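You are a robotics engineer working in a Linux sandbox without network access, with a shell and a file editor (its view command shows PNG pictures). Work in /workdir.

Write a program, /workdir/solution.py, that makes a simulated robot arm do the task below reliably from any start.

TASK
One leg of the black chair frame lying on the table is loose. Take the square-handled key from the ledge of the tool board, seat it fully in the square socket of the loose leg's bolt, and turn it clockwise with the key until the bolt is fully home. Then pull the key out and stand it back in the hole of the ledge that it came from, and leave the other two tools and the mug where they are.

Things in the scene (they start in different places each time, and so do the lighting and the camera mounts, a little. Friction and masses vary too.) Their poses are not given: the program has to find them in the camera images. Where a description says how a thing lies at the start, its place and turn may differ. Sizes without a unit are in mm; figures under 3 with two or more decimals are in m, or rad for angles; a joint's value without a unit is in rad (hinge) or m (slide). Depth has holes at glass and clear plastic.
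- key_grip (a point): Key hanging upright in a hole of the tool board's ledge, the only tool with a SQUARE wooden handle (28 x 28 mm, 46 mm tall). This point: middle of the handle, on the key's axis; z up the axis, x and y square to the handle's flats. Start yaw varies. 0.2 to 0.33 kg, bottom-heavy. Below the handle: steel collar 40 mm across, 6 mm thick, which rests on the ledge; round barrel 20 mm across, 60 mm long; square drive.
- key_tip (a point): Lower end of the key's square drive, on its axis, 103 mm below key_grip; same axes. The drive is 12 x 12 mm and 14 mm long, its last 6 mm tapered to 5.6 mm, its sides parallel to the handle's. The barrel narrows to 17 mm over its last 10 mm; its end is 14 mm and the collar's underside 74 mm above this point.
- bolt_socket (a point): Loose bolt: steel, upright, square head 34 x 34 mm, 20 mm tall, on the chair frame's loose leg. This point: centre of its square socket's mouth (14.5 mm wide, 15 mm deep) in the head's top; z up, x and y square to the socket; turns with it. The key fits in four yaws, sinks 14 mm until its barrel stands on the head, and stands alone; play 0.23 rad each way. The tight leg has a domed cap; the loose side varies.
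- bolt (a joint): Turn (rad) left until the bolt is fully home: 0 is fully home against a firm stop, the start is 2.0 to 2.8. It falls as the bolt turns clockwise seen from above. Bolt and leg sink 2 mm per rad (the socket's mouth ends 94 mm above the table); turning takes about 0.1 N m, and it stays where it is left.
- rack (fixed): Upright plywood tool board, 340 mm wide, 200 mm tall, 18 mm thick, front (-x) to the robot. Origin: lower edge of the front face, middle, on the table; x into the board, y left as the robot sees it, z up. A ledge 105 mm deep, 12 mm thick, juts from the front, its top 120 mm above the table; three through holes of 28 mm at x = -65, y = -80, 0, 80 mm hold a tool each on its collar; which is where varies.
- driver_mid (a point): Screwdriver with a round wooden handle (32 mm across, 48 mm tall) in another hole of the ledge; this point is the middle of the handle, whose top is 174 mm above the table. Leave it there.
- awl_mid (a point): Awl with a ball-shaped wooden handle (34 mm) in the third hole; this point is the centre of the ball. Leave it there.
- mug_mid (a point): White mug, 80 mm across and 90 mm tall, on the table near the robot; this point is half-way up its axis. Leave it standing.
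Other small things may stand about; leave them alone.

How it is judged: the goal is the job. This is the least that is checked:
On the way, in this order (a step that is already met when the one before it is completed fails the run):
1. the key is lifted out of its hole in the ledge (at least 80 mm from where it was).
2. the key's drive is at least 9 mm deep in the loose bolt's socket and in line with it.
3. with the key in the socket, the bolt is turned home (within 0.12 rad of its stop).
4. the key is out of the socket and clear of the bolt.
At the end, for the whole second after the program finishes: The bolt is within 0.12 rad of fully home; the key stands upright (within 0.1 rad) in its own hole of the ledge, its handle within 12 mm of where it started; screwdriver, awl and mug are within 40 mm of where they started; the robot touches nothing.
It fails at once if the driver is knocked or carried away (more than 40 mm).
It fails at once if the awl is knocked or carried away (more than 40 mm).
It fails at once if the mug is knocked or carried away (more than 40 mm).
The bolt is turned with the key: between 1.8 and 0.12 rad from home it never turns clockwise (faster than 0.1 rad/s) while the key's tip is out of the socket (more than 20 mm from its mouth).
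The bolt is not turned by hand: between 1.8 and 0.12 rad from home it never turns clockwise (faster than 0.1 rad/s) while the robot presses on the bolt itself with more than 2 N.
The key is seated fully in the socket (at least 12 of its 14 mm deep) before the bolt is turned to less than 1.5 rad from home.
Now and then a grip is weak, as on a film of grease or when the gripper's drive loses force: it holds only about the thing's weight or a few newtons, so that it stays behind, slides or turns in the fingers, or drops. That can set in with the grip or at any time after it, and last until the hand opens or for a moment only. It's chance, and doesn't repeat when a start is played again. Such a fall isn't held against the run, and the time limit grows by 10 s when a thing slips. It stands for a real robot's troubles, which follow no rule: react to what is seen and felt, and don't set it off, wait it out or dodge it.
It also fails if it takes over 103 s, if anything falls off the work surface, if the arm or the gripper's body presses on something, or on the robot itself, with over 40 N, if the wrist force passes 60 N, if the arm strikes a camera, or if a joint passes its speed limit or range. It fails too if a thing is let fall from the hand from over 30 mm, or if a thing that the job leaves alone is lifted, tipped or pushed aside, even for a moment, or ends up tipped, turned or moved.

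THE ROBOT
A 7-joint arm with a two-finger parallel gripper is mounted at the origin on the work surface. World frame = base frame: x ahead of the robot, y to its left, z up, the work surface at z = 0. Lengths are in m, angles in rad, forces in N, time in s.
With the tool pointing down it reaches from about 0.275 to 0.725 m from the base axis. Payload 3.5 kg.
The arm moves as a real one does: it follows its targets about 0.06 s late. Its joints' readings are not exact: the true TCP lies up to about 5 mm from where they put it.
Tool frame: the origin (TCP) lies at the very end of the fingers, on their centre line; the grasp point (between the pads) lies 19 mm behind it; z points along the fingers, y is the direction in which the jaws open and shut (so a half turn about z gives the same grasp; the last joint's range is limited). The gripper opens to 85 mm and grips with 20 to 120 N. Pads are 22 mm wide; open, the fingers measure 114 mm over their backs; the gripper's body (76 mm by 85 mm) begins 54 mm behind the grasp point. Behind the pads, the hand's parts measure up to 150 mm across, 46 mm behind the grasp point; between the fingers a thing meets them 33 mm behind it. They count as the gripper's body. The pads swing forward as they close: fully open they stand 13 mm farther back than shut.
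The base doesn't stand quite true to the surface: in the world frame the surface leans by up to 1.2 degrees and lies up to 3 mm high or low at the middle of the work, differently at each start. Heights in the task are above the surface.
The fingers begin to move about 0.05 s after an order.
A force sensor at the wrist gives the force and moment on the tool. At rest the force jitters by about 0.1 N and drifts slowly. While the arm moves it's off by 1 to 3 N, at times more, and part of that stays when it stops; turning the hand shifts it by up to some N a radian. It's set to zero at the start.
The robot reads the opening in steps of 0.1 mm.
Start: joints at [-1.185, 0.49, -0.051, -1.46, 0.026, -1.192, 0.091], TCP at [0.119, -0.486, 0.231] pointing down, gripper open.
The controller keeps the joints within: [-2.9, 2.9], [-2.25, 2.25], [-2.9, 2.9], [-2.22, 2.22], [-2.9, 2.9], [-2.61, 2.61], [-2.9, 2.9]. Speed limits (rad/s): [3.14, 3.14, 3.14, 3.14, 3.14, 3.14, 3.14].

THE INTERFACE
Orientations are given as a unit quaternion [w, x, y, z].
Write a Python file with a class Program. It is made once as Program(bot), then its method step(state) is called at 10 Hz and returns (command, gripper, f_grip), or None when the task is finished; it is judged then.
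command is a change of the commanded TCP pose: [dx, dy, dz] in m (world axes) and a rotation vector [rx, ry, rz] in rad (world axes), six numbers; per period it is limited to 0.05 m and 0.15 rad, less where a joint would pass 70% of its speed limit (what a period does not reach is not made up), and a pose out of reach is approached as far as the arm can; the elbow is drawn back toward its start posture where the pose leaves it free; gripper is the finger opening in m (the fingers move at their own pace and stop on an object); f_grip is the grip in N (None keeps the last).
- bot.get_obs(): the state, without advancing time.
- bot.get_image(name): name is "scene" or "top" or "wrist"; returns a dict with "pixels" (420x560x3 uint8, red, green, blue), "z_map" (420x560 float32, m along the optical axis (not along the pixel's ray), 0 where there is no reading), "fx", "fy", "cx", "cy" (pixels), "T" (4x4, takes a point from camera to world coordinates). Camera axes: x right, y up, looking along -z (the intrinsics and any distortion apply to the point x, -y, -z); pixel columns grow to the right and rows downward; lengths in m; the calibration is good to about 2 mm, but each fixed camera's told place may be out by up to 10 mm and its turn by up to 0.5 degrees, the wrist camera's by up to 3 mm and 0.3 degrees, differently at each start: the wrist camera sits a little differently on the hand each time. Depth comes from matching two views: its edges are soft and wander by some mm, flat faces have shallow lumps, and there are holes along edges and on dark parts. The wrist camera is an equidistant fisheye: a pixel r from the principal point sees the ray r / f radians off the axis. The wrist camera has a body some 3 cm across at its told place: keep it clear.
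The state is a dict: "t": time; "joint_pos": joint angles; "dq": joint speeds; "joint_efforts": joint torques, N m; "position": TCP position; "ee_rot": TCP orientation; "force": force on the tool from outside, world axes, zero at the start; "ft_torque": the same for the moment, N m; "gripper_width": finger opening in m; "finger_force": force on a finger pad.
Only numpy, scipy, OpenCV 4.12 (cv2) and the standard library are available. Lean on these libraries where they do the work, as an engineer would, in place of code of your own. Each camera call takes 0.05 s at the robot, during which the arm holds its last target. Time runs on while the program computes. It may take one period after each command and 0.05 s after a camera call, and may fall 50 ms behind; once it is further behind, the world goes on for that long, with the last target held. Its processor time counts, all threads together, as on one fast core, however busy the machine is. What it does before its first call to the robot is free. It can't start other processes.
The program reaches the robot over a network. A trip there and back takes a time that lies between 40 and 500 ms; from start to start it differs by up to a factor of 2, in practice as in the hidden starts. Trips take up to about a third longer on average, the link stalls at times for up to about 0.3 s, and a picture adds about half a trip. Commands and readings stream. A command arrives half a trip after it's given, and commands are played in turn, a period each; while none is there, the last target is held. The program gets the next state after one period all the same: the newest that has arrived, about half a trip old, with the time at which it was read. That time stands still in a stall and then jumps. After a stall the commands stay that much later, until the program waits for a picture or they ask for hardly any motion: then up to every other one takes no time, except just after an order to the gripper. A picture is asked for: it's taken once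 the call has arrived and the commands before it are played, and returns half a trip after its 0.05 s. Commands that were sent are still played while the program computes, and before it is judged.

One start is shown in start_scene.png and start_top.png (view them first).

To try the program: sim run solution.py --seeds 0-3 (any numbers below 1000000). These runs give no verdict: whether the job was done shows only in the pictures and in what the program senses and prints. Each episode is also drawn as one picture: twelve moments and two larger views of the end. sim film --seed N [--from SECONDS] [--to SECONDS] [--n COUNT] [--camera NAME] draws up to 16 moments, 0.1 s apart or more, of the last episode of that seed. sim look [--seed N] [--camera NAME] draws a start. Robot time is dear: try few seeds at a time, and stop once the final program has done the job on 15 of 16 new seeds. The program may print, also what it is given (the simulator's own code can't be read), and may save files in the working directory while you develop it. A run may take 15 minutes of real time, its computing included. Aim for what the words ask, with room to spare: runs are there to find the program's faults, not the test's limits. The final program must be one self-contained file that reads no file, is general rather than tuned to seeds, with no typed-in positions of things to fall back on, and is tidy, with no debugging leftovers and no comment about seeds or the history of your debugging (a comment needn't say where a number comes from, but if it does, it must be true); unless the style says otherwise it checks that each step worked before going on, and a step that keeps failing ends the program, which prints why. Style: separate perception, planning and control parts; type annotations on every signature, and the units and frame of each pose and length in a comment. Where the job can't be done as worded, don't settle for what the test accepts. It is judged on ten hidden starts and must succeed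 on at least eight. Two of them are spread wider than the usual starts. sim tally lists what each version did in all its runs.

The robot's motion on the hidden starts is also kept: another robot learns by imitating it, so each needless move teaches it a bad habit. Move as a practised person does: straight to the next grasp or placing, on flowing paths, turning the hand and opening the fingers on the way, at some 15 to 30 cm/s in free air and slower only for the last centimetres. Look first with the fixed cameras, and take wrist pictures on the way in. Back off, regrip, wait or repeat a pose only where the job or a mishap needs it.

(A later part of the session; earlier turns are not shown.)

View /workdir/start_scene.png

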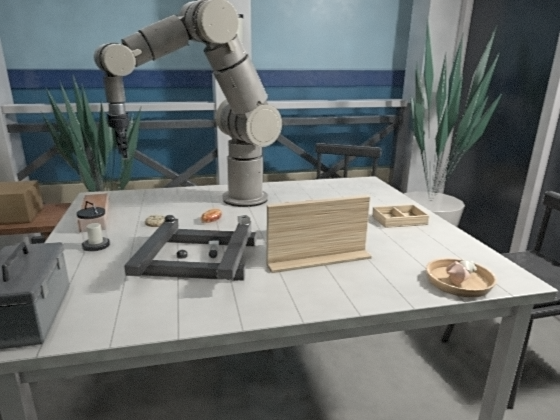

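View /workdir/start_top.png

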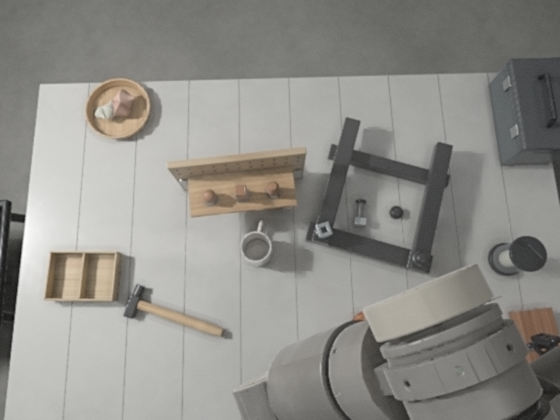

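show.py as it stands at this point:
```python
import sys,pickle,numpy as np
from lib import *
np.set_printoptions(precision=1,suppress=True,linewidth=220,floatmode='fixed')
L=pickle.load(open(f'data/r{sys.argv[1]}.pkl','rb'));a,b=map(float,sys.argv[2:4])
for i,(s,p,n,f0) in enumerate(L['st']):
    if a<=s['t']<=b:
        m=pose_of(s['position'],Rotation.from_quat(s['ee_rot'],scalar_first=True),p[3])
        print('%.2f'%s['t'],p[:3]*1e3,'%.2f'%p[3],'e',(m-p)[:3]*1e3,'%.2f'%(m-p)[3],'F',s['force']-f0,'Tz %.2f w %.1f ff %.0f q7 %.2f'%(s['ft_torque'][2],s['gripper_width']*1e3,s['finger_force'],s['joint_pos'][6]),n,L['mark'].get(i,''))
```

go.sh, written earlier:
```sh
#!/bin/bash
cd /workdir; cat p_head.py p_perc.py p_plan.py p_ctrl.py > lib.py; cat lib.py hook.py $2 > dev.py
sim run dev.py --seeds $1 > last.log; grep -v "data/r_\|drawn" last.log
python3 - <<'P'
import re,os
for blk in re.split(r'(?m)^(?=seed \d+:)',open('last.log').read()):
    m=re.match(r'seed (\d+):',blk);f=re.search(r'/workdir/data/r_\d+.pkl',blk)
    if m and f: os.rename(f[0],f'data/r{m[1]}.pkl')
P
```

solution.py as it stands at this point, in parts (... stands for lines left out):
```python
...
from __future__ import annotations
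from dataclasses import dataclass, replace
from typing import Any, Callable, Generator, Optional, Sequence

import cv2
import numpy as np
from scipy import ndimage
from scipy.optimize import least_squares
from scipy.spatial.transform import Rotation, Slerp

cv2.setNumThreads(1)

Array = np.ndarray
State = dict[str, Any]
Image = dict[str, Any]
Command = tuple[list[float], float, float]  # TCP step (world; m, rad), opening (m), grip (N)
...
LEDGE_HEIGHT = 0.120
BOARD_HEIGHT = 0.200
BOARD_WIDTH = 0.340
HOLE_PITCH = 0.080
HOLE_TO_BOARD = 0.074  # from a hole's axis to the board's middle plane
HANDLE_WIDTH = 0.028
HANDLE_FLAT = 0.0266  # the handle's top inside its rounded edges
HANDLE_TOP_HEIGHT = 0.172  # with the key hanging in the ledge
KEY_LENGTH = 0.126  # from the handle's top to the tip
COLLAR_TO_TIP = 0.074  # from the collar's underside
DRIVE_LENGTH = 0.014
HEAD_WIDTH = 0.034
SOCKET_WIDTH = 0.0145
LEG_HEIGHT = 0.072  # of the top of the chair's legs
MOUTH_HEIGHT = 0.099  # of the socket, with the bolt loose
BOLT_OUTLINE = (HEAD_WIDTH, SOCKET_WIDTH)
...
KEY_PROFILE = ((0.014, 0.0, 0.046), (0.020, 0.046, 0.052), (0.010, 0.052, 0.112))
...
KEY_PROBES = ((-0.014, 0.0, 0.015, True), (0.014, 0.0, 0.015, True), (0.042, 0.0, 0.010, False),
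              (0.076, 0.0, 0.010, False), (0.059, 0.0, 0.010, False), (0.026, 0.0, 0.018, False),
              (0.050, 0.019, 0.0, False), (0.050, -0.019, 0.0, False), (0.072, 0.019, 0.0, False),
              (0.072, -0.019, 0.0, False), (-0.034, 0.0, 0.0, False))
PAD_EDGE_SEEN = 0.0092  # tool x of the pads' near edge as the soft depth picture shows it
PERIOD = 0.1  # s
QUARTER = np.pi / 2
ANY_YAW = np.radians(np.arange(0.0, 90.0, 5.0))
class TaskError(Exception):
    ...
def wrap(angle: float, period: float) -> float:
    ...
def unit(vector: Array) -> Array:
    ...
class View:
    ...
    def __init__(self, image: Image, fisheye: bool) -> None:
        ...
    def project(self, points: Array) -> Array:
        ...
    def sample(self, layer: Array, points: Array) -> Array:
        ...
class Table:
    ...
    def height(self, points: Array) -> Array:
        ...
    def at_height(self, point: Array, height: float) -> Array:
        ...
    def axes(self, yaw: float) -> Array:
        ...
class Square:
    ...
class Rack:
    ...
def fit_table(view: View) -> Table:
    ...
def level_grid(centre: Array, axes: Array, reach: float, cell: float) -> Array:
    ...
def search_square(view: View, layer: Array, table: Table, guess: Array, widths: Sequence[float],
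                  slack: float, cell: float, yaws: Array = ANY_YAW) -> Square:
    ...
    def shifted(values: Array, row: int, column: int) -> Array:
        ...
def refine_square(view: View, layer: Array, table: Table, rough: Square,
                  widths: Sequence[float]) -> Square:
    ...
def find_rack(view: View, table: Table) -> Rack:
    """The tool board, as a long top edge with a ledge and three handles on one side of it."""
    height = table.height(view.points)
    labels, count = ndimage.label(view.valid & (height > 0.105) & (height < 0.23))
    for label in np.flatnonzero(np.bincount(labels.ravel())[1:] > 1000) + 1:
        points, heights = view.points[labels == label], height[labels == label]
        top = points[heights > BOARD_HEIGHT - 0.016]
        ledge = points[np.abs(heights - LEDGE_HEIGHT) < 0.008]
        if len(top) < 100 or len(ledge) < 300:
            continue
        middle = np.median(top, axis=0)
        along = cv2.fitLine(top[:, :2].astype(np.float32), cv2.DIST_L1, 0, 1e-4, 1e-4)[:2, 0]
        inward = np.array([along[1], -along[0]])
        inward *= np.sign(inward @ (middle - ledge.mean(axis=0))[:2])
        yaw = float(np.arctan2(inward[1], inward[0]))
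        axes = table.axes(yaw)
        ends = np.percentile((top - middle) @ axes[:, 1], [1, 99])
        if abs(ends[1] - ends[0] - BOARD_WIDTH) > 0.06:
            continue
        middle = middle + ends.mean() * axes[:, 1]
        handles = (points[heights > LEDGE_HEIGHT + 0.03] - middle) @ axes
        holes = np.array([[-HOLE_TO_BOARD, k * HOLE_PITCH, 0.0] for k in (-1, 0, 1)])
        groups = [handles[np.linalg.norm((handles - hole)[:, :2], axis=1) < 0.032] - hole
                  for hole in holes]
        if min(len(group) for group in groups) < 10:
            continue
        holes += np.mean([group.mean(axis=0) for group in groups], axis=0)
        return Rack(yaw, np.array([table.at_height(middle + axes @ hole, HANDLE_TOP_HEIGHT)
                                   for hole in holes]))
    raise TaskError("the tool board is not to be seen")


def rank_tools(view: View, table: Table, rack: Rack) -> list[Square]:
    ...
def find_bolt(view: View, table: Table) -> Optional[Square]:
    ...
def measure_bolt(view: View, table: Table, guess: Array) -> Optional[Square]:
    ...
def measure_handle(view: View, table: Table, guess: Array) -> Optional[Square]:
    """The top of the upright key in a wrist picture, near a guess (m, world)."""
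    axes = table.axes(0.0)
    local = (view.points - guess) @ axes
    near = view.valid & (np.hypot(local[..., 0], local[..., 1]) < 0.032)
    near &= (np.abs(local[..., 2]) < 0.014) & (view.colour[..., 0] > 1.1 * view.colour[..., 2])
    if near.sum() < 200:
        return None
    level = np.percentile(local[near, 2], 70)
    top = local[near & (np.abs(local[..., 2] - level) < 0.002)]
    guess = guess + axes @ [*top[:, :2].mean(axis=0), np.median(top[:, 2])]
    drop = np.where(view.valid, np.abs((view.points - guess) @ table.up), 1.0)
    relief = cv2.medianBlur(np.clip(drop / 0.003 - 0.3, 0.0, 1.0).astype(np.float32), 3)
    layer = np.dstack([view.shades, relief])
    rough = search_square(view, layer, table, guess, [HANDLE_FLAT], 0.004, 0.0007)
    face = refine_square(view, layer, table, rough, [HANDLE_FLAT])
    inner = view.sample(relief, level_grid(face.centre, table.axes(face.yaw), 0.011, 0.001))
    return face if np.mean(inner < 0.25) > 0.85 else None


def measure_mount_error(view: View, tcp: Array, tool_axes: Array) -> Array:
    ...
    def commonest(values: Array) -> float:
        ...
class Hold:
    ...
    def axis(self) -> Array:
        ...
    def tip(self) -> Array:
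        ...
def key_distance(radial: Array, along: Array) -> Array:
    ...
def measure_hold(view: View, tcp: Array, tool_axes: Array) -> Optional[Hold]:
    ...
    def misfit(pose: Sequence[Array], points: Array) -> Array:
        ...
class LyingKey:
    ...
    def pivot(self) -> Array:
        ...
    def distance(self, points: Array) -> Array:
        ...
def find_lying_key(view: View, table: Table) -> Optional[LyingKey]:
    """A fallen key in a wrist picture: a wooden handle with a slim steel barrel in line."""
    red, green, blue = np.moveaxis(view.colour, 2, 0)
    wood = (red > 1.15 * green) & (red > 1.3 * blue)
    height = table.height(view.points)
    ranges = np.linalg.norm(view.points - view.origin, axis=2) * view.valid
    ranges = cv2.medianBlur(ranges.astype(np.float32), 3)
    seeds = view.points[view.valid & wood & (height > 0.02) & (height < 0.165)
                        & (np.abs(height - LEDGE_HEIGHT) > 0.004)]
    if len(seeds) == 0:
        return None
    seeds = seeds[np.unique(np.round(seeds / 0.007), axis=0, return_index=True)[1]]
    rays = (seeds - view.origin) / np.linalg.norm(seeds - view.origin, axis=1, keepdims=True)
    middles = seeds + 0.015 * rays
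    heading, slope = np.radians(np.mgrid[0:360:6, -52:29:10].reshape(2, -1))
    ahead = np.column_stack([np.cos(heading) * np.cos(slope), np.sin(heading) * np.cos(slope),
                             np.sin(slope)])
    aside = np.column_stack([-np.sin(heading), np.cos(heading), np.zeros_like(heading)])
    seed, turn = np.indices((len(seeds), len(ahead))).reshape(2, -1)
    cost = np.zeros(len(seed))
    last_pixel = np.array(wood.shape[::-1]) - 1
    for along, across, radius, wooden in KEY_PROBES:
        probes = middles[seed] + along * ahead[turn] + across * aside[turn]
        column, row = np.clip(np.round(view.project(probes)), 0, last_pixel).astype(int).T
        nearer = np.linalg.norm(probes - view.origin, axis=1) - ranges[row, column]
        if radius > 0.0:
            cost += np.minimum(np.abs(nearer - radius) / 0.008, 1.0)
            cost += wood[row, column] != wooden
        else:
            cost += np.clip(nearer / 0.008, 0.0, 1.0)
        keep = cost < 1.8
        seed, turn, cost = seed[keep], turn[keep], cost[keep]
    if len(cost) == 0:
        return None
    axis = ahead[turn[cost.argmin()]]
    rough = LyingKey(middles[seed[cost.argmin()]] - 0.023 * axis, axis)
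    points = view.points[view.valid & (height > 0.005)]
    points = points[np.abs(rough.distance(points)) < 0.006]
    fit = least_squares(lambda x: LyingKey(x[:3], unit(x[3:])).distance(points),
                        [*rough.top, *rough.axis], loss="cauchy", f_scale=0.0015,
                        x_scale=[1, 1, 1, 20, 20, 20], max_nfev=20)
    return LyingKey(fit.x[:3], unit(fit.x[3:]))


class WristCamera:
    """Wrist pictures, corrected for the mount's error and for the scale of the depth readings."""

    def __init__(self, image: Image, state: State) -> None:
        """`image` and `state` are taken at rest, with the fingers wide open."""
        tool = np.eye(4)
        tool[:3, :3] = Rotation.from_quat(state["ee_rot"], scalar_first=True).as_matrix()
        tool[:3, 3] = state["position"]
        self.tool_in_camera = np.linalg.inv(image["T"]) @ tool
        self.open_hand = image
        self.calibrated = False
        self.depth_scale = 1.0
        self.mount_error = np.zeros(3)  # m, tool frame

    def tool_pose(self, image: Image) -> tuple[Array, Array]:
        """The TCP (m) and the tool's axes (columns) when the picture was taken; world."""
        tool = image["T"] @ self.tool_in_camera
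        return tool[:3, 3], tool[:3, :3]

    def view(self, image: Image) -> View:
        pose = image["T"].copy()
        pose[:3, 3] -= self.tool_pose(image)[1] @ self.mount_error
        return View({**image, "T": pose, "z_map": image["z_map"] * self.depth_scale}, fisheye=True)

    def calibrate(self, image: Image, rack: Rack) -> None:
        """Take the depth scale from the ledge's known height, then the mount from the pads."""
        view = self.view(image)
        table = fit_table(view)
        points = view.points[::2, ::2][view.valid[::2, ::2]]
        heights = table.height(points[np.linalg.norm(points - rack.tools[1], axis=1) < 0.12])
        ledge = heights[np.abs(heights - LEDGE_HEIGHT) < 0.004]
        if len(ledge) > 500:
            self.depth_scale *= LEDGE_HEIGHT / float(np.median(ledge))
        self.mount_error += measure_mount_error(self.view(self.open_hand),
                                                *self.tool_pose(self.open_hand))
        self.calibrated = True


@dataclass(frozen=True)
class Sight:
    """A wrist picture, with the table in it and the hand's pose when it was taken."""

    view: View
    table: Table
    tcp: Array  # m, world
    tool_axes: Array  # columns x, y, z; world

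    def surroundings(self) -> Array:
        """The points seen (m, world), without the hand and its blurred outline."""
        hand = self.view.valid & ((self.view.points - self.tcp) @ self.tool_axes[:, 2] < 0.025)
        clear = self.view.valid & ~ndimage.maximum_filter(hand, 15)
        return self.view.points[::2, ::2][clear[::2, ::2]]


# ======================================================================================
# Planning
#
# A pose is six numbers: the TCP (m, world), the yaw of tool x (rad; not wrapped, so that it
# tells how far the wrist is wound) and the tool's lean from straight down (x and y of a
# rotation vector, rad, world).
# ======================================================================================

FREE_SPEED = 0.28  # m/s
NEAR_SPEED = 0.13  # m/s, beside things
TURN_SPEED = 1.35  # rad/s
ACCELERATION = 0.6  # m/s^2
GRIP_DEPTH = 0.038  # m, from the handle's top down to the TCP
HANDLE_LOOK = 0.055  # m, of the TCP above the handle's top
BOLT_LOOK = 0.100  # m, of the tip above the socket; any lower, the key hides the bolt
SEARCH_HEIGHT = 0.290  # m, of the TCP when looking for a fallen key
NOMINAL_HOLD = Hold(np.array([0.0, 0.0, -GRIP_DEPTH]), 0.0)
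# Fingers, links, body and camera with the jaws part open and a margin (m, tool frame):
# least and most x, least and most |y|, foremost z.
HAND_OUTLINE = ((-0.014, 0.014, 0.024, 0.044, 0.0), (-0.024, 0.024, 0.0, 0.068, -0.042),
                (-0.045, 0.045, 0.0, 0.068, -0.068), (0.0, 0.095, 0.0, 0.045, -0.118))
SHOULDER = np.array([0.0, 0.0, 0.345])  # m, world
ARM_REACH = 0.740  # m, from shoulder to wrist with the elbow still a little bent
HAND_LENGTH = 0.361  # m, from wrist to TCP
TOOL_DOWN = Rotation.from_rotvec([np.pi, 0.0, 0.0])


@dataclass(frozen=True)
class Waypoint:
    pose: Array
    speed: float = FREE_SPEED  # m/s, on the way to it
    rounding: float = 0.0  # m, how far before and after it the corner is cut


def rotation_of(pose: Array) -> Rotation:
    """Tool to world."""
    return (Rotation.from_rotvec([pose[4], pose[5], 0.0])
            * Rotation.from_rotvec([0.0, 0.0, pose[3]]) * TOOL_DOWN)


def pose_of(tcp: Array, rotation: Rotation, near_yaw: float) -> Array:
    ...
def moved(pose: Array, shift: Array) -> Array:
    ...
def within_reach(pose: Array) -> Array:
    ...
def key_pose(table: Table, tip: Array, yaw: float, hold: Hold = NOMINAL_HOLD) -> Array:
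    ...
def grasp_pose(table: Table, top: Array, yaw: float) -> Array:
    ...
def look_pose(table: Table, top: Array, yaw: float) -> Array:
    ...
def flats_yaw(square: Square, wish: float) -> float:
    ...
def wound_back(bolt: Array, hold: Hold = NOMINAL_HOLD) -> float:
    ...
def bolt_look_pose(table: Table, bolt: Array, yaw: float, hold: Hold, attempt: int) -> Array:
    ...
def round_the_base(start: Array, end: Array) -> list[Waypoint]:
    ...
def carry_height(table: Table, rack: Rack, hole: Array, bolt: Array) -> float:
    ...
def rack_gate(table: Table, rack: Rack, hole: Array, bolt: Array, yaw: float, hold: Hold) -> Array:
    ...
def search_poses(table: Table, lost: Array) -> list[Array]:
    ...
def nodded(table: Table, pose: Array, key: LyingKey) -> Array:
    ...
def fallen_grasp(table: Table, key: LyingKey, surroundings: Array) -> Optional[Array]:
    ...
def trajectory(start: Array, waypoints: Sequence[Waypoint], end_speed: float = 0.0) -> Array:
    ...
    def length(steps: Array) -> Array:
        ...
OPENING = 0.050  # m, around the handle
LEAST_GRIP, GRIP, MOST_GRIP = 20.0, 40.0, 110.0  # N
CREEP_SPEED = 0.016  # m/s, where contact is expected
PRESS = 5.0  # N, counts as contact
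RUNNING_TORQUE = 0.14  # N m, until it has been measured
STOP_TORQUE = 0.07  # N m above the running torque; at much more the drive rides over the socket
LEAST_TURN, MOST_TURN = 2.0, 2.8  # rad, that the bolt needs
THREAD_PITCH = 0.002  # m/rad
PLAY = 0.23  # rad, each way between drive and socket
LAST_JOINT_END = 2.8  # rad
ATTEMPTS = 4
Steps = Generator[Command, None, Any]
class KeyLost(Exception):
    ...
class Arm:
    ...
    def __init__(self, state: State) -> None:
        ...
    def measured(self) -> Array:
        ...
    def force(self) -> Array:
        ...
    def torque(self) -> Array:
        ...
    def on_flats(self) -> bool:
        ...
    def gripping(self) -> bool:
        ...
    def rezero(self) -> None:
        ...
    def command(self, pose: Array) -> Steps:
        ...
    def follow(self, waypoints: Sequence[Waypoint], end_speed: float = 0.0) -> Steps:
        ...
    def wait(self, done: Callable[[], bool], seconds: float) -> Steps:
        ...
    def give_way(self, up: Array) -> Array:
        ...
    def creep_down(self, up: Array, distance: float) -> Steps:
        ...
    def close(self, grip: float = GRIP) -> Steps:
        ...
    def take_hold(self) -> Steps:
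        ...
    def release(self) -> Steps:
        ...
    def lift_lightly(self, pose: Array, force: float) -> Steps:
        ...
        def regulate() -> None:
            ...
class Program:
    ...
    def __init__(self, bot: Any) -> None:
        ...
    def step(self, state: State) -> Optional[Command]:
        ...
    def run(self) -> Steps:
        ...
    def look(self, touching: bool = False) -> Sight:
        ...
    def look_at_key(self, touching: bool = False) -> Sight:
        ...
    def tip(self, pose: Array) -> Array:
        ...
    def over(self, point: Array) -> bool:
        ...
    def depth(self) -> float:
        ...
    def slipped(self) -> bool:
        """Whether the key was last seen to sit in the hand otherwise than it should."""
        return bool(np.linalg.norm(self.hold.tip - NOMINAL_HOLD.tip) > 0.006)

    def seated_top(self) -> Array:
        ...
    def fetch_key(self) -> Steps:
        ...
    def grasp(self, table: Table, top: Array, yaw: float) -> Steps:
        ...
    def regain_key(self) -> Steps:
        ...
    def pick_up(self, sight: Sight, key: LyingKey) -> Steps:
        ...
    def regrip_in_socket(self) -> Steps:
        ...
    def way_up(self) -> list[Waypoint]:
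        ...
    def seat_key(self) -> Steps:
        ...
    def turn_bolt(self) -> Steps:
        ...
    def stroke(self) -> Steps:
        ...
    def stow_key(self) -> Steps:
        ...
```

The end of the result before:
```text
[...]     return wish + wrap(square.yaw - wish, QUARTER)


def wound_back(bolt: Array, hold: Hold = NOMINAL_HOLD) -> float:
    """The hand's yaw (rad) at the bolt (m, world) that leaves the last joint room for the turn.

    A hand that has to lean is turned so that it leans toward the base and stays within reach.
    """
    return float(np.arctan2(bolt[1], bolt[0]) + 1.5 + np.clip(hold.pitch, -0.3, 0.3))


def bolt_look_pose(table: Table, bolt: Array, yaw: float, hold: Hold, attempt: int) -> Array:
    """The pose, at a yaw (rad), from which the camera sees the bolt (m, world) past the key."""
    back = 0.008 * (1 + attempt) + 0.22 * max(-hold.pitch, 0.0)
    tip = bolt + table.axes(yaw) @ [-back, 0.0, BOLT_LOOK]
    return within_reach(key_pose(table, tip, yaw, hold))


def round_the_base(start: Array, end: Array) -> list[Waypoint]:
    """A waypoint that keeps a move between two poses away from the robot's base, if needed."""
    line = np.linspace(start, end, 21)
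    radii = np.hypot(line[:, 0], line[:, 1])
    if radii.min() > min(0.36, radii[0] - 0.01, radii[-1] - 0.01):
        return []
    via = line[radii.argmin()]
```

```bash
cd /workdir; sed -i 's/import Rotation, Slerp/import Rotation/;s/labels, count = ndimage/labels, _ = ndimage/;s/level = np.percentile(local\[near, 2\], 70)/level = np.percentile(local[near, 2], 70, method="nearest")/;s/NOMINAL_HOLD.tip) > 0.006/NOMINAL_HOLD.tip) > 0.009/' solution.py p_*.py
sed -i 's/^    pose: Array$/    pose: Array  # m and rad, world, as above/' solution.py p_plan.py
cat > inj6.py <<'E'
_rt=rank_tools;_fb=find_bolt;_n=[0]
def rank_tools(*a):
    r=_rt(*a);return sorted(r,key=lambda q:-np.linalg.norm(q.centre-r[0].centre))
def find_bolt(*a):
    _n[0]+=1
    return None if _n[0]==1 else _fb(*a)
E
./go.sh 121 inj6.py; sed -n 600,740p solution.py
```

```text
seed 121: ran (27.09 s, 0.39 s of it while the program computed)
  peaks (forces smoothed over 0.04 s; joint_speed as a share of its limit): {'wrist_N': 25.66, 'joint_speed': 0.44}
  printed:
    The bolt is home after 2.82 rad, and the key is in its hole.
       CHECK start 2.36 end 0.001
1 run
    via = line[radii.argmin()]
    via[:2] *= 0.42 / radii.min()
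    return [Waypoint(via, rounding=0.3)]


def carry_height(table: Table, rack: Rack, hole: Array, bolt: Array) -> float:
    """Height (m) at which the tip clears everything between hole and bolt (m, world)."""
    behind_board = (bolt - hole) @ table.axes(rack.yaw)[:, 0] > 0.02
    return BOARD_HEIGHT + (0.035 if behind_board else 0.005)


def rack_gate(table: Table, rack: Rack, hole: Array, bolt: Array, yaw: float, hold: Hold) -> Array:
    """The pose above and before the hole where the way to the bolt begins (m, world; rad)."""
    tip = hole - 0.035 * table.axes(rack.yaw)[:, 0]
    tip = table.at_height(tip, carry_height(table, rack, hole, bolt))
    return within_reach(key_pose(table, tip, yaw, hold))


def search_poses(table: Table, lost: Array) -> list[Array]:
    """Poses from which to look for a key that fell from a pose: from there, then from around."""
    bearing = np.arctan2(lost[1], lost[0])
    radius = np.hypot(lost[0], lost[1])
    spots = [(bearing, radius), (bearing, radius - 0.14), (bearing + 0.35, radius - 0.08),
             (bearing - 0.35, radius - 0.08)]
    poses = []
    for angle, reach in spots:
        spot = np.clip(reach, 0.33, 0.64) * np.array([np.cos(angle), np.sin(angle), 0.0])
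        poses.append(grasp_pose(table, table.at_height(spot, SEARCH_HEIGHT + GRIP_DEPTH), angle))
    poses[0][3] = lost[3]
    return poses


def nodded(table: Table, pose: Array, key: LyingKey) -> Array:
    """The grasp pose raised a little and tipped so that it leans the key's tip on its support."""
    nod = Rotation.from_rotvec(0.27 * unit(np.cross(table.up, key.axis)))
    tcp = key.pivot + nod.apply(pose[:3] - key.pivot) + 0.004 * table.up
    return pose_of(tcp, nod * rotation_of(pose), pose[3])


def fallen_grasp(table: Table, key: LyingKey, surroundings: Array) -> Optional[Array]:
    """A pose that grasps the fallen key's handle from above, clear of the points (m, world)."""
    points = surroundings[table.height(surroundings) > 0.004]
    points = points[key.distance(points) > 0.007]
    pivot = key.pivot
    bearing = np.arctan2(pivot[1], pivot[0])
    heading = np.arctan2(key.axis[1], key.axis[0])
    yaws = [bearing + wrap(heading + flip - bearing, 2 * np.pi) for flip in (0.0, np.pi)]
    for lean in ([0.0, 0.0], [0.0, 0.3], [0.0, -0.3], [0.25, 0.0], [-0.25, 0.0]):
        for yaw in (yaw for yaw in yaws if abs(yaw - bearing) < 2.5):
            rotation = (Rotation.from_matrix(table.axes(yaw)) * TOOL_DOWN
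                        * Rotation.from_rotvec([*lean, 0.0]))
            tcp = pivot + rotation.apply([0.0, 0.0, 0.019])
            tcp = table.at_height(tcp, max(table.height(tcp), 0.005 + np.abs(lean) @ [0.02, 0.008]))
            x, y, z = rotation.inv().apply(points - tcp).T
            struck = sum(np.sum((x > x0) & (x < x1) & (abs(y) >= y0) & (abs(y) < y1) & (z < front))
                         for x0, x1, y0, y1, front in HAND_OUTLINE)
            if struck < 15:
                return pose_of(tcp, rotation, yaw)
    return None


def trajectory(start: Array, waypoints: Sequence[Waypoint], end_speed: float = 0.0) -> Array:
    """Poses, one a period, from rest through rounded corners to the last waypoint (m/s there)."""
    def length(steps: Array) -> Array:
        turn = np.linalg.norm(steps[..., 3:], axis=-1) * FREE_SPEED / TURN_SPEED
        return np.maximum(np.linalg.norm(steps[..., :3], axis=-1), turn) + 1e-9

    corners = [start] + [waypoint.pose for waypoint in waypoints]
    share = np.linspace(0.0, 1.0, 41)[1:, None]
    path, limits = [start[None]], [np.array([FREE_SPEED])]
    for index, waypoint in enumerate(waypoints, 1):
        corner, after = corners[index], corners[min(index + 1, len(waypoints))]
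        back, ahead = path[-1][-1] - corner, after - corner
        room = 0.0 if index == len(waypoints) else waypoint.rounding
        entry = corner + back * min(room / length(back), 0.9)
        leave = corner + ahead * min(room / length(ahead), 0.7)
        path.append(path[-1][-1] + share * (entry - path[-1][-1]))
        limits.append(np.full(len(share), waypoint.speed))
        if room > 0.0:
            path.append((1 - share) ** 2 * entry + 2 * share * (1 - share) * corner
                        + share ** 2 * leave)
            limits.append(np.linspace(waypoint.speed, waypoints[index].speed, len(share)))
    poses, speed = np.concatenate(path), np.concatenate(limits)
    steps = np.diff(poses, axis=0)
    lengths = length(steps)
    bends = np.linalg.norm(np.diff(steps[:, :3] / lengths[:, None], axis=0), axis=1)
    cornering = np.sqrt(1.5 * ACCELERATION * lengths[1:] / (bends + 1e-9))
    speed[1:-1] = np.minimum(speed[1:-1], cornering)
    speed[0], speed[-1] = 0.0, end_speed
    for i in range(len(lengths)):
        speed[i + 1] = min(speed[i + 1], np.sqrt(speed[i] ** 2 + 2 * ACCELERATION * lengths[i]))
    for i in reversed(range(len(lengths))):
        speed[i] = min(speed[i], np.sqrt(speed[i + 1] ** 2 + 2 * ACCELERATION * lengths[i]))
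    times = np.append(0.0, np.cumsum(2 * lengths / (speed[:-1] + speed[1:] + 1e-9)))
    ticks = np.linspace(0.0, times[-1], int(times[-1] / PERIOD) + 2)
    samples = np.column_stack([np.interp(ticks, times, column) for column in poses.T])
    if end_speed == 0.0:  # a soft landing, so that the arm is at rest when the last pose is played
        samples = np.vstack([samples, samples[-1]])
        samples[1:-1] = (samples[:-2] + 4 * samples[1:-1] + samples[2:]) / 6
    return samples[1:]


# ======================================================================================
# Control
# ======================================================================================

OPENING = 0.050  # m, around the handle
LEAST_GRIP, GRIP, MOST_GRIP = 20.0, 40.0, 110.0  # N
CREEP_SPEED = 0.016  # m/s, where contact is expected
PRESS = 5.0  # N, counts as contact
RUNNING_TORQUE = 0.14  # N m, until it has been measured
STOP_TORQUE = 0.07  # N m above the running torque; at much more the drive rides over the socket
LEAST_TURN, MOST_TURN = 2.0, 2.8  # rad, that the bolt needs
THREAD_PITCH = 0.002  # m/rad
PLAY = 0.23  # rad, each way between drive and socket
LAST_JOINT_END = 2.8  # rad
ATTEMPTS = 4

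Steps = Generator[Command, None, Any]


class KeyLost(Exception):
    """The key is not, or no longer, held properly."""


class Arm:
    """Turns poses into commands, keeps track of the commanded pose and watches the grip."""

    def __init__(self, state: State) -> None:
        self.state = state
        self.target = np.zeros(6)  # the commanded pose
        self.target = self.measured()
        self.opening = OPENING  # m
        self.grip = GRIP  # N
        self.holding = False
        self.firm_width: Optional[float] = None  # m, the opening read when the grip was good
        self.rest_force = np.zeros(3)  # N, world
        self.rest_torque = np.zeros(3)  # N m, world

    def measured(self) -> Array:
        """The pose by the latest reading."""
```

```bash
cd /workdir; sim run solution.py --seeds 2000-2003 | grep -v drawn; sim run solution.py --seeds 2004-2007 | grep -v drawn
```

```text
seed 2000: ran (24.06 s, 0.25 s of it while the program computed)
  peaks (forces smoothed over 0.04 s; joint_speed as a share of its limit): {'wrist_N': 18.89, 'joint_speed': 0.36}
  printed:
    The bolt is home after 3.08 rad, and the key is in its hole.
seed 2001: ran (27.0 s, 0.22 s of it while the program computed)
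  peaks (forces smoothed over 0.04 s; joint_speed as a share of its limit): {'wrist_N': 35.37, 'joint_speed': 0.35}
  printed:
    The bolt is home after 2.89 rad, and the key is in its hole.
seed 2002: ran (23.92 s, 0.31 s of it while the program computed)
  peaks (forces smoothed over 0.04 s; joint_speed as a share of its limit): {'wrist_N': 25.44, 'joint_speed': 0.42}
  printed:
    The bolt is home after 2.80 rad, and the key is in its hole.
seed 2003: ran (22.77 s, 0.26 s of it while the program computed)
  peaks (forces smoothed over 0.04 s; joint_speed as a share of its limit): {'wrist_N': 17.22, 'joint_speed': 0.36}
  printed:
    The bolt is home after 2.61 rad, and the key is in its hole.
4 run
seed 2004: ran (26.24 s, 0.23 s of it while the program computed)
  peaks (forces smoothed over 0.04 s; joint_speed as a share of its limit): {'wrist_N': 14.94, 'joint_speed': 0.38}
  printed:
    The bolt is home after 2.62 rad, and the key is in its hole.
seed 2005: ran (25.12 s, 0.22 s of it while the program computed)
  peaks (forces smoothed over 0.04 s; joint_speed as a share of its limit): {'wrist_N': 24.67, 'joint_speed': 0.35}
  printed:
    The bolt is home after 2.95 rad, and the key is in its hole.
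seed 2006: ran (25.47 s, 0.23 s of it while the program computed)
  peaks (forces smoothed over 0.04 s; joint_speed as a share of its limit): {'wrist_N': 17.54, 'joint_speed': 0.36}
  printed:
    The bolt is home after 3.14 rad, and the key is in its hole.
seed 2007: ran (26.16 s, 0.24 s of it while the program computed)
  peaks (forces smoothed over 0.04 s; joint_speed as a share of its limit): {'wrist_N': 20.8, 'joint_speed': 0.35}
  printed:
    The bolt is home after 3.22 rad, and the key is in its hole.
4 run
```

```bash
cd /workdir; cp $(ls -t pics/film_*_2001.png | head -1) a.png; ./go.sh 2001; python3 - <<'E'
import pickle,numpy as np,os
S=pickle.load(open('data/r2001.pkl','rb'))['st'];f=np.array([np.linalg.norm(x[0]['force']) for x in S]);t=S[f.argmax()][0]['t'];os.system(f'python3 show.py 2001 {t-1.2} {t+.5}')
E
```

View /workdir/a.png

```text
seed 2001: ran (27.35 s, 0.38 s of it while the program computed)
  peaks (forces smoothed over 0.04 s; joint_speed as a share of its limit): {'wrist_N': 35.34, 'joint_speed': 0.35}
  printed:
    The bolt is home after 2.92 rad, and the key is in its hole.
       CHECK start 2.39 end -0.005
1 run
12.05 [ 421.6 -275.4  178.8] 0.87 e [-0.0 -0.7  3.1] -0.00 F [-0.4 -0.2 -0.4] Tz -0.01 w 27.6 ff 40 q7 -1.36 seat_key/creep_down 
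12.14 [ 421.6 -275.4  177.9] 0.87 e [ 0.1 -0.8  3.5] -0.00 F [-0.4 -0.5  0.1] Tz -0.01 w 27.6 ff 40 q7 -1.36 seat_key/creep_down 
12.27 [ 421.6 -275.4  177.3] 0.87 e [ 0.2 -0.8  2.3] -0.00 F [-0.7 -0.4  0.2] Tz -0.01 w 27.6 ff 40 q7 -1.36 seat_key/creep_down 
12.35 [ 421.6 -275.4  176.7] 0.87 e [-0.0 -0.7  1.5] -0.00 F [-0.4  0.0 -0.1] Tz -0.01 w 27.6 ff 40 q7 -1.36 seat_key/creep_down 
12.42 [ 421.6 -275.4  176.1] 0.87 e [-0.1 -0.7  1.5] -0.00 F [ 0.1 -0.0  0.0] Tz -0.01 w 27.6 ff 40 q7 -1.36 seat_key/creep_down 
12.42 [ 421.6 -275.5  175.5] 0.87 e [-0.1 -0.7  2.1] -0.00 F [ 0.1 -0.0  0.0] Tz -0.01 w 27.6 ff 40 q7 -1.36 seat_key/creep_down 
12.42 [ 421.6 -275.5  174.9] 0.87 e [-0.1 -0.7  2.7] -0.00 F [ 0.1 -0.0  0.0] Tz -0.01 w 27.6 ff 40 q7 -1.36 seat_key/creep_down 
12.75 [ 421.6 -275.5  174.3] 0.87 e [ 0.3 -1.2  2.9] -0.00 F [-2.2  2.7 16.5] Tz -0.02 w 27.6 ff 42 q7 -1.36 seat_key/creep_down 
12.86 [ 421.6 -275.5  174.6] 0.83 e [ 0.3 -1.3  2.6] 0.04 F [-2.9  3.7 19.8] Tz -0.03 w 27.6 ff 42 q7 -1.36 turn_bolt/stroke 
12.96 [ 421.6 -275.5  174.9] 0.75 e [ 0.3 -1.4  2.1] 0.12 F [-3.9  5.1 27.4] Tz -0.03 w 27.6 ff 43 q7 -1.36 turn_bolt/stroke 
13.04 [ 421.6 -275.5  175.4] 0.63 e [ 0.4 -1.4  1.5] 0.24 F [-4.6  6.4 32.0] Tz -0.03 w 27.6 ff 44 q7 -1.36 turn_bolt/stroke 
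13.15 [ 421.5 -275.4  175.9] 0.51 e [ 0.4 -1.6  0.9] 0.33 F [-4.0  7.6 38.5] Tz 0.05 w 27.6 ff 45 q7 -1.34 turn_bolt/stroke 
13.25 [ 421.5 -275.3  176.2] 0.39 e [ 0.3 -1.6  0.6] 0.39 F [-4.7  8.1 33.5] Tz 0.07 w 27.6 ff 44 q7 -1.28 turn_bolt/stroke 
13.36 [ 421.4 -275.2  176.5] 0.28 e [ 0.1 -1.5  0.2] 0.38 F [-3.5  6.7 29.0] Tz 0.07 w 27.6 ff 44 q7 -1.17 turn_bolt/stroke 
13.46 [ 421.3 -275.2  176.7] 0.16 e [-0.1 -1.3 -0.1] 0.38 F [-3.3  6.3 25.1] Tz 0.08 w 27.6 ff 43 q7 -1.07 turn_bolt/stroke 
13.55 [ 421.3 -275.1  177.0] 0.04 e [-0.0 -0.8 -0.4] 0.39 F [-2.9  6.5 24.5] Tz 0.09 w 27.6 ff 43 q7 -0.97 turn_bolt/stroke
```

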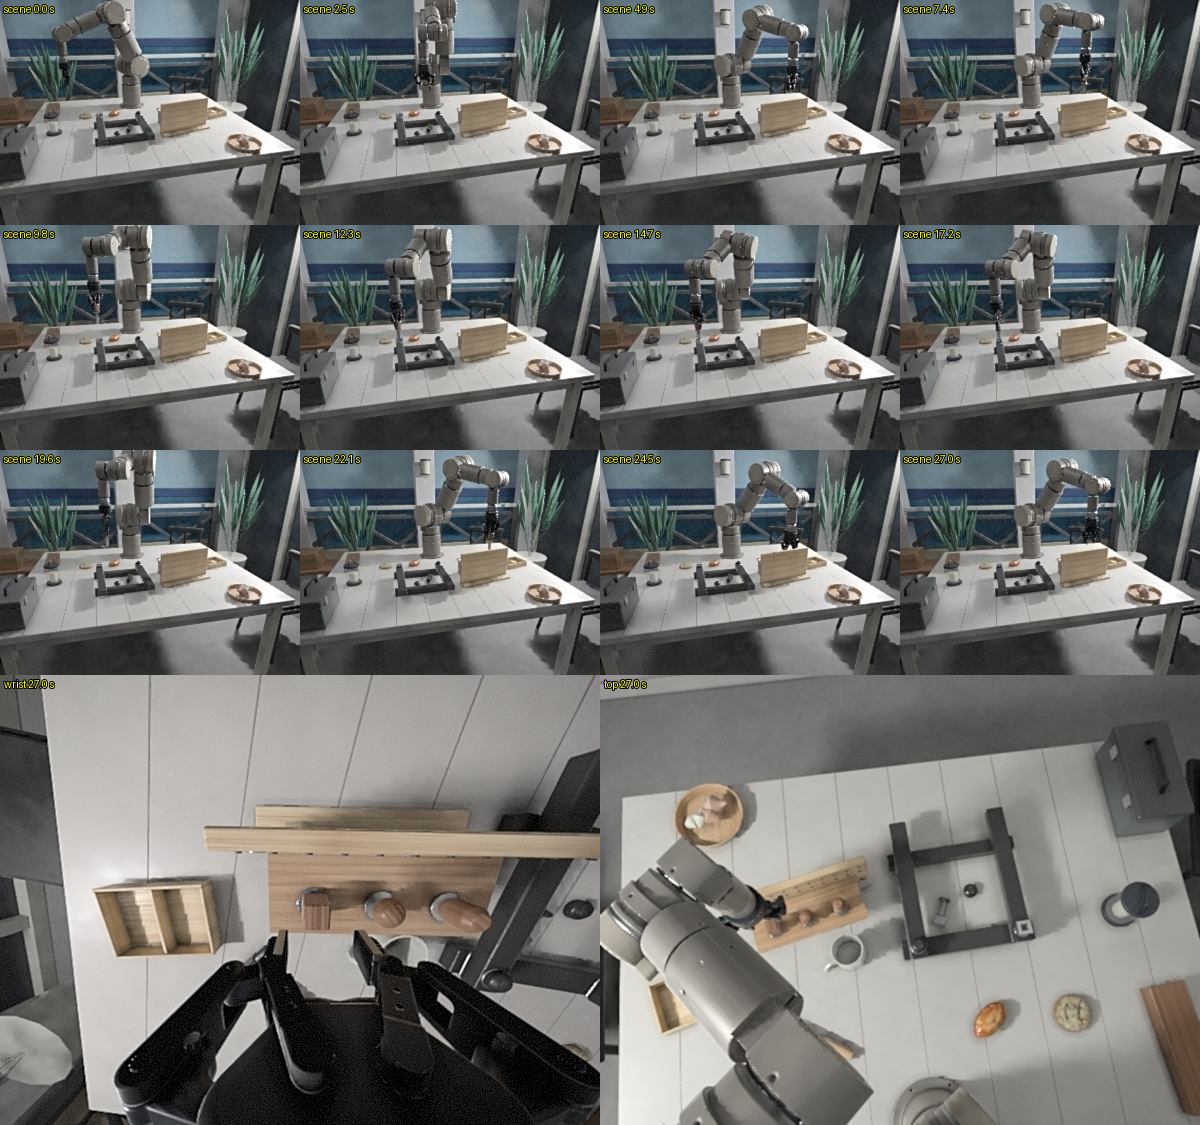

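```bash
cd /workdir; sim run solution.py --seeds 2008-2011 | grep -v drawn; sim run solution.py --seeds 2012-2015 | grep -v drawn; python3 - <<'E'
import cv2,glob,os,numpy as np
ims=[]
for s in range(2000,2016):
    f=sorted(glob.glob(f'pics/film_*_{s}.png'),key=os.path.getmtime)[0];i=cv2.imread(f)
    a=np.hstack([cv2.resize(i[790:990,130:530],(240,120)),]);b=i[720:1030,680:1130];c=b.copy();c[-90:,:180]=cv2.resize(a,(180,90));ims.append(c)
cv2.imwrite('a.png',np.vstack([np.hstack(ims[i:i+4]) for i in range(0,16,4)]))
E
```

View /workdir/a.png

```text
seed 2008: ran (26.47 s, 0.23 s of it while the program computed)
  peaks (forces smoothed over 0.04 s; joint_speed as a share of its limit): {'wrist_N': 18.86, 'joint_speed': 0.36}
  printed:
    The bolt is home after 3.19 rad, and the key is in its hole.
seed 2009: ran (26.06 s, 0.28 s of it while the program computed)
  peaks (forces smoothed over 0.04 s; joint_speed as a share of its limit): {'wrist_N': 22.36, 'joint_speed': 0.35}
  printed:
    The bolt is home after 3.15 rad, and the key is in its hole.
seed 2010: ran (25.38 s, 0.22 s of it while the program computed)
  peaks (forces smoothed over 0.04 s; joint_speed as a share of its limit): {'wrist_N': 17.33, 'joint_speed': 0.37}
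  printed:
    The bolt is home after 3.17 rad, and the key is in its hole.
seed 2011: ran (23.11 s, 0.14 s of it while the program computed)
  peaks (forces smoothed over 0.04 s; joint_speed as a share of its limit): {'wrist_N': 16.17, 'joint_speed': 0.54}
  printed:
    The bolt is home after 2.66 rad, and the key is in its hole.
4 run
seed 2012: ran (25.29 s, 0.24 s of it while the program computed)
  peaks (forces smoothed over 0.04 s; joint_speed as a share of its limit): {'wrist_N': 17.27, 'joint_speed': 0.37}
  printed:
    The bolt is home after 2.55 rad, and the key is in its hole.
seed 2013: ran (26.14 s, 0.22 s of it while the program computed)
  peaks (forces smoothed over 0.04 s; joint_speed as a share of its limit): {'wrist_N': 20.46, 'joint_speed': 0.37}
  printed:
    The bolt is home after 2.90 rad, and the key is in its hole.
seed 2014: ran (22.2 s, 0.24 s of it while the program computed)
  peaks (forces smoothed over 0.04 s; joint_speed as a share of its limit): {'wrist_N': 20.13, 'joint_speed': 0.52}
  printed:
    The bolt is home after 2.56 rad, and the key is in its hole.
seed 2015: ran (25.27 s, 0.28 s of it while the program computed)
  peaks (forces smoothed over 0.04 s; joint_speed as a share of its limit): {'wrist_N': 20.26, 'joint_speed': 0.35}
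  printed:
    The bolt is home after 2.84 rad, and the key is in its hole.
4 run
```

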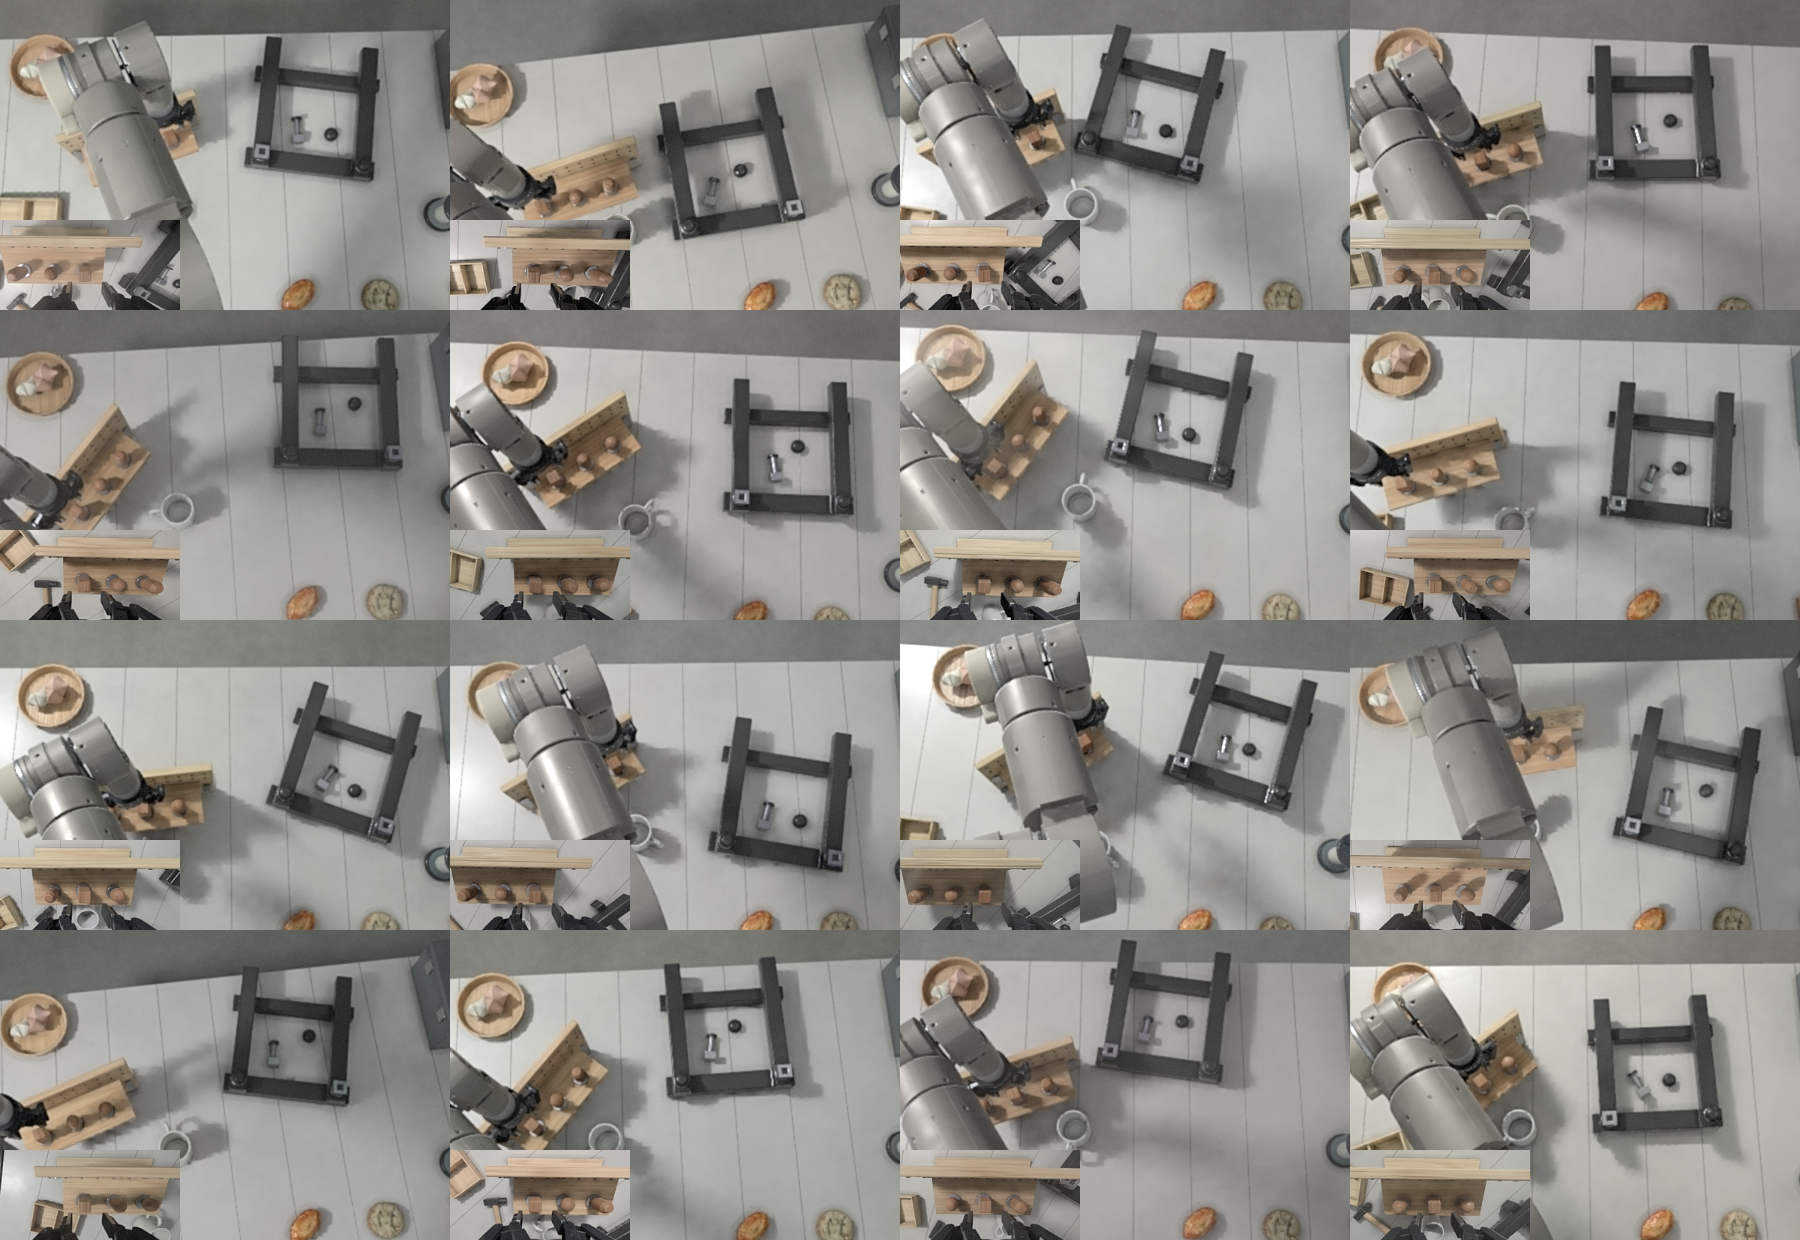

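```bash
cd /workdir; sim tally | tail -25; grep -n "print(\|open(\|seed [0-9]" solution.py; mkdir -p devfiles; mv data p_*.py inj*.py t?.py lib*.py dev.py hook.py ex1.py cap.* util.py show.py an.py kin.py go.sh last.log a.png b.png w?.png devfiles/ ; rm -rf __pycache__; ls
```

```text
versions 1-10: 32 runs
version 11, dev.py: 1 runs, on seeds 0; peak wrist force 6 N, highest fall 175 mm, largest shift of a thing to be left alone 400 mm
version 12, dev.py: 1 runs, on seeds 0; peak wrist force 17 N, highest fall 175 mm, largest shift of a thing to be left alone 3 mm
version 13, dev.py: 1 runs, on seeds 10; peak wrist force 18 N, highest fall 142 mm, largest shift of a thing to be left alone 12 mm
version 14, dev.py: 1 runs, on seeds 11; peak wrist force 36 N, highest fall 0 mm, largest shift of a thing to be left alone 2 mm
version 15, dev.py: 1 runs, on seeds 12; peak wrist force 25 N, highest fall 0 mm, largest shift of a thing to be left alone 3 mm
version 16, dev.py: 1 runs, on seeds 11; peak wrist force 27 N, highest fall 0 mm, largest shift of a thing to be left alone 2 mm
version 17, dev.py: 5 runs, on seeds 13-17; peak wrist force 24 N, highest fall 0 mm, largest shift of a thing to be left alone 3 mm
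version 18, cap.py: 24 runs, on seeds 100-123; peak wrist force 0 N, highest fall 0 mm, largest shift of a thing to be left alone 0 mm
version 19, dev.py: 4 runs, on seeds 102,105,112,119; peak wrist force 25 N, highest fall 0 mm, largest shift of a thing to be left alone 4 mm
version 20, dev.py: 1 runs, on seeds 121; peak wrist force 26 N, highest fall 0 mm, largest shift of a thing to be left alone 3 mm
version 21, solution.py as it stands: 16 runs, on seeds 2000-2015; peak wrist force 35 N, highest fall 0 mm, largest shift of a thing to be left alone 3 mm
version 22, dev.py: 1 runs, on seeds 2001; peak wrist force 35 N, highest fall 0 mm, largest shift of a thing to be left alone 2 mm
778:            print(f"The grip gives at {self.state['t']:.1f} s; gripping harder.")
878:            print(f"Stopped: {error}.")
892:                print(f"The bolt is home after {self.turned:.2f} rad, and the key is in its hole.")
895:                print(f"Lost hold of the key at {self.arm.state['t']:.1f} s.")
devfiles
pics
solution.py
start_scene.png
start_top.png
```

```bash
cd /workdir && python3 -m py_compile solution.py && wc -l solution.py && sim tally | tail -15
```

```text
1162 solution.py
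versions 1-10: 32 runs
version 11, dev.py: 1 runs, on seeds 0; peak wrist force 6 N, highest fall 175 mm, largest shift of a thing to be left alone 400 mm
version 12, dev.py: 1 runs, on seeds 0; peak wrist force 17 N, highest fall 175 mm, largest shift of a thing to be left alone 3 mm
version 13, dev.py: 1 runs, on seeds 10; peak wrist force 18 N, highest fall 142 mm, largest shift of a thing to be left alone 12 mm
version 14, dev.py: 1 runs, on seeds 11; peak wrist force 36 N, highest fall 0 mm, largest shift of a thing to be left alone 2 mm
version 15, dev.py: 1 runs, on seeds 12; peak wrist force 25 N, highest fall 0 mm, largest shift of a thing to be left alone 3 mm
version 16, dev.py: 1 runs, on seeds 11; peak wrist force 27 N, highest fall 0 mm, largest shift of a thing to be left alone 2 mm
version 17, dev.py: 5 runs, on seeds 13-17; peak wrist force 24 N, highest fall 0 mm, largest shift of a thing to be left alone 3 mm
version 18, cap.py: 24 runs, on seeds 100-123; peak wrist force 0 N, highest fall 0 mm, largest shift of a thing to be left alone 0 mm
version 19, dev.py: 4 runs, on seeds 102,105,112,119; peak wrist force 25 N, highest fall 0 mm, largest shift of a thing to be left alone 4 mm
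version 20, dev.py: 1 runs, on seeds 121; peak wrist force 26 N, highest fall 0 mm, largest shift of a thing to be left alone 3 mm
version 21, solution.py as it stands: 16 runs, on seeds 2000-2015; peak wrist force 35 N, highest fall 0 mm, largest shift of a thing to be left alone 3 mm
version 22, dev.py: 1 runs, on seeds 2001; peak wrist force 35 N, highest fall 0 mm, largest shift of a thing to be left alone 2 mm
```

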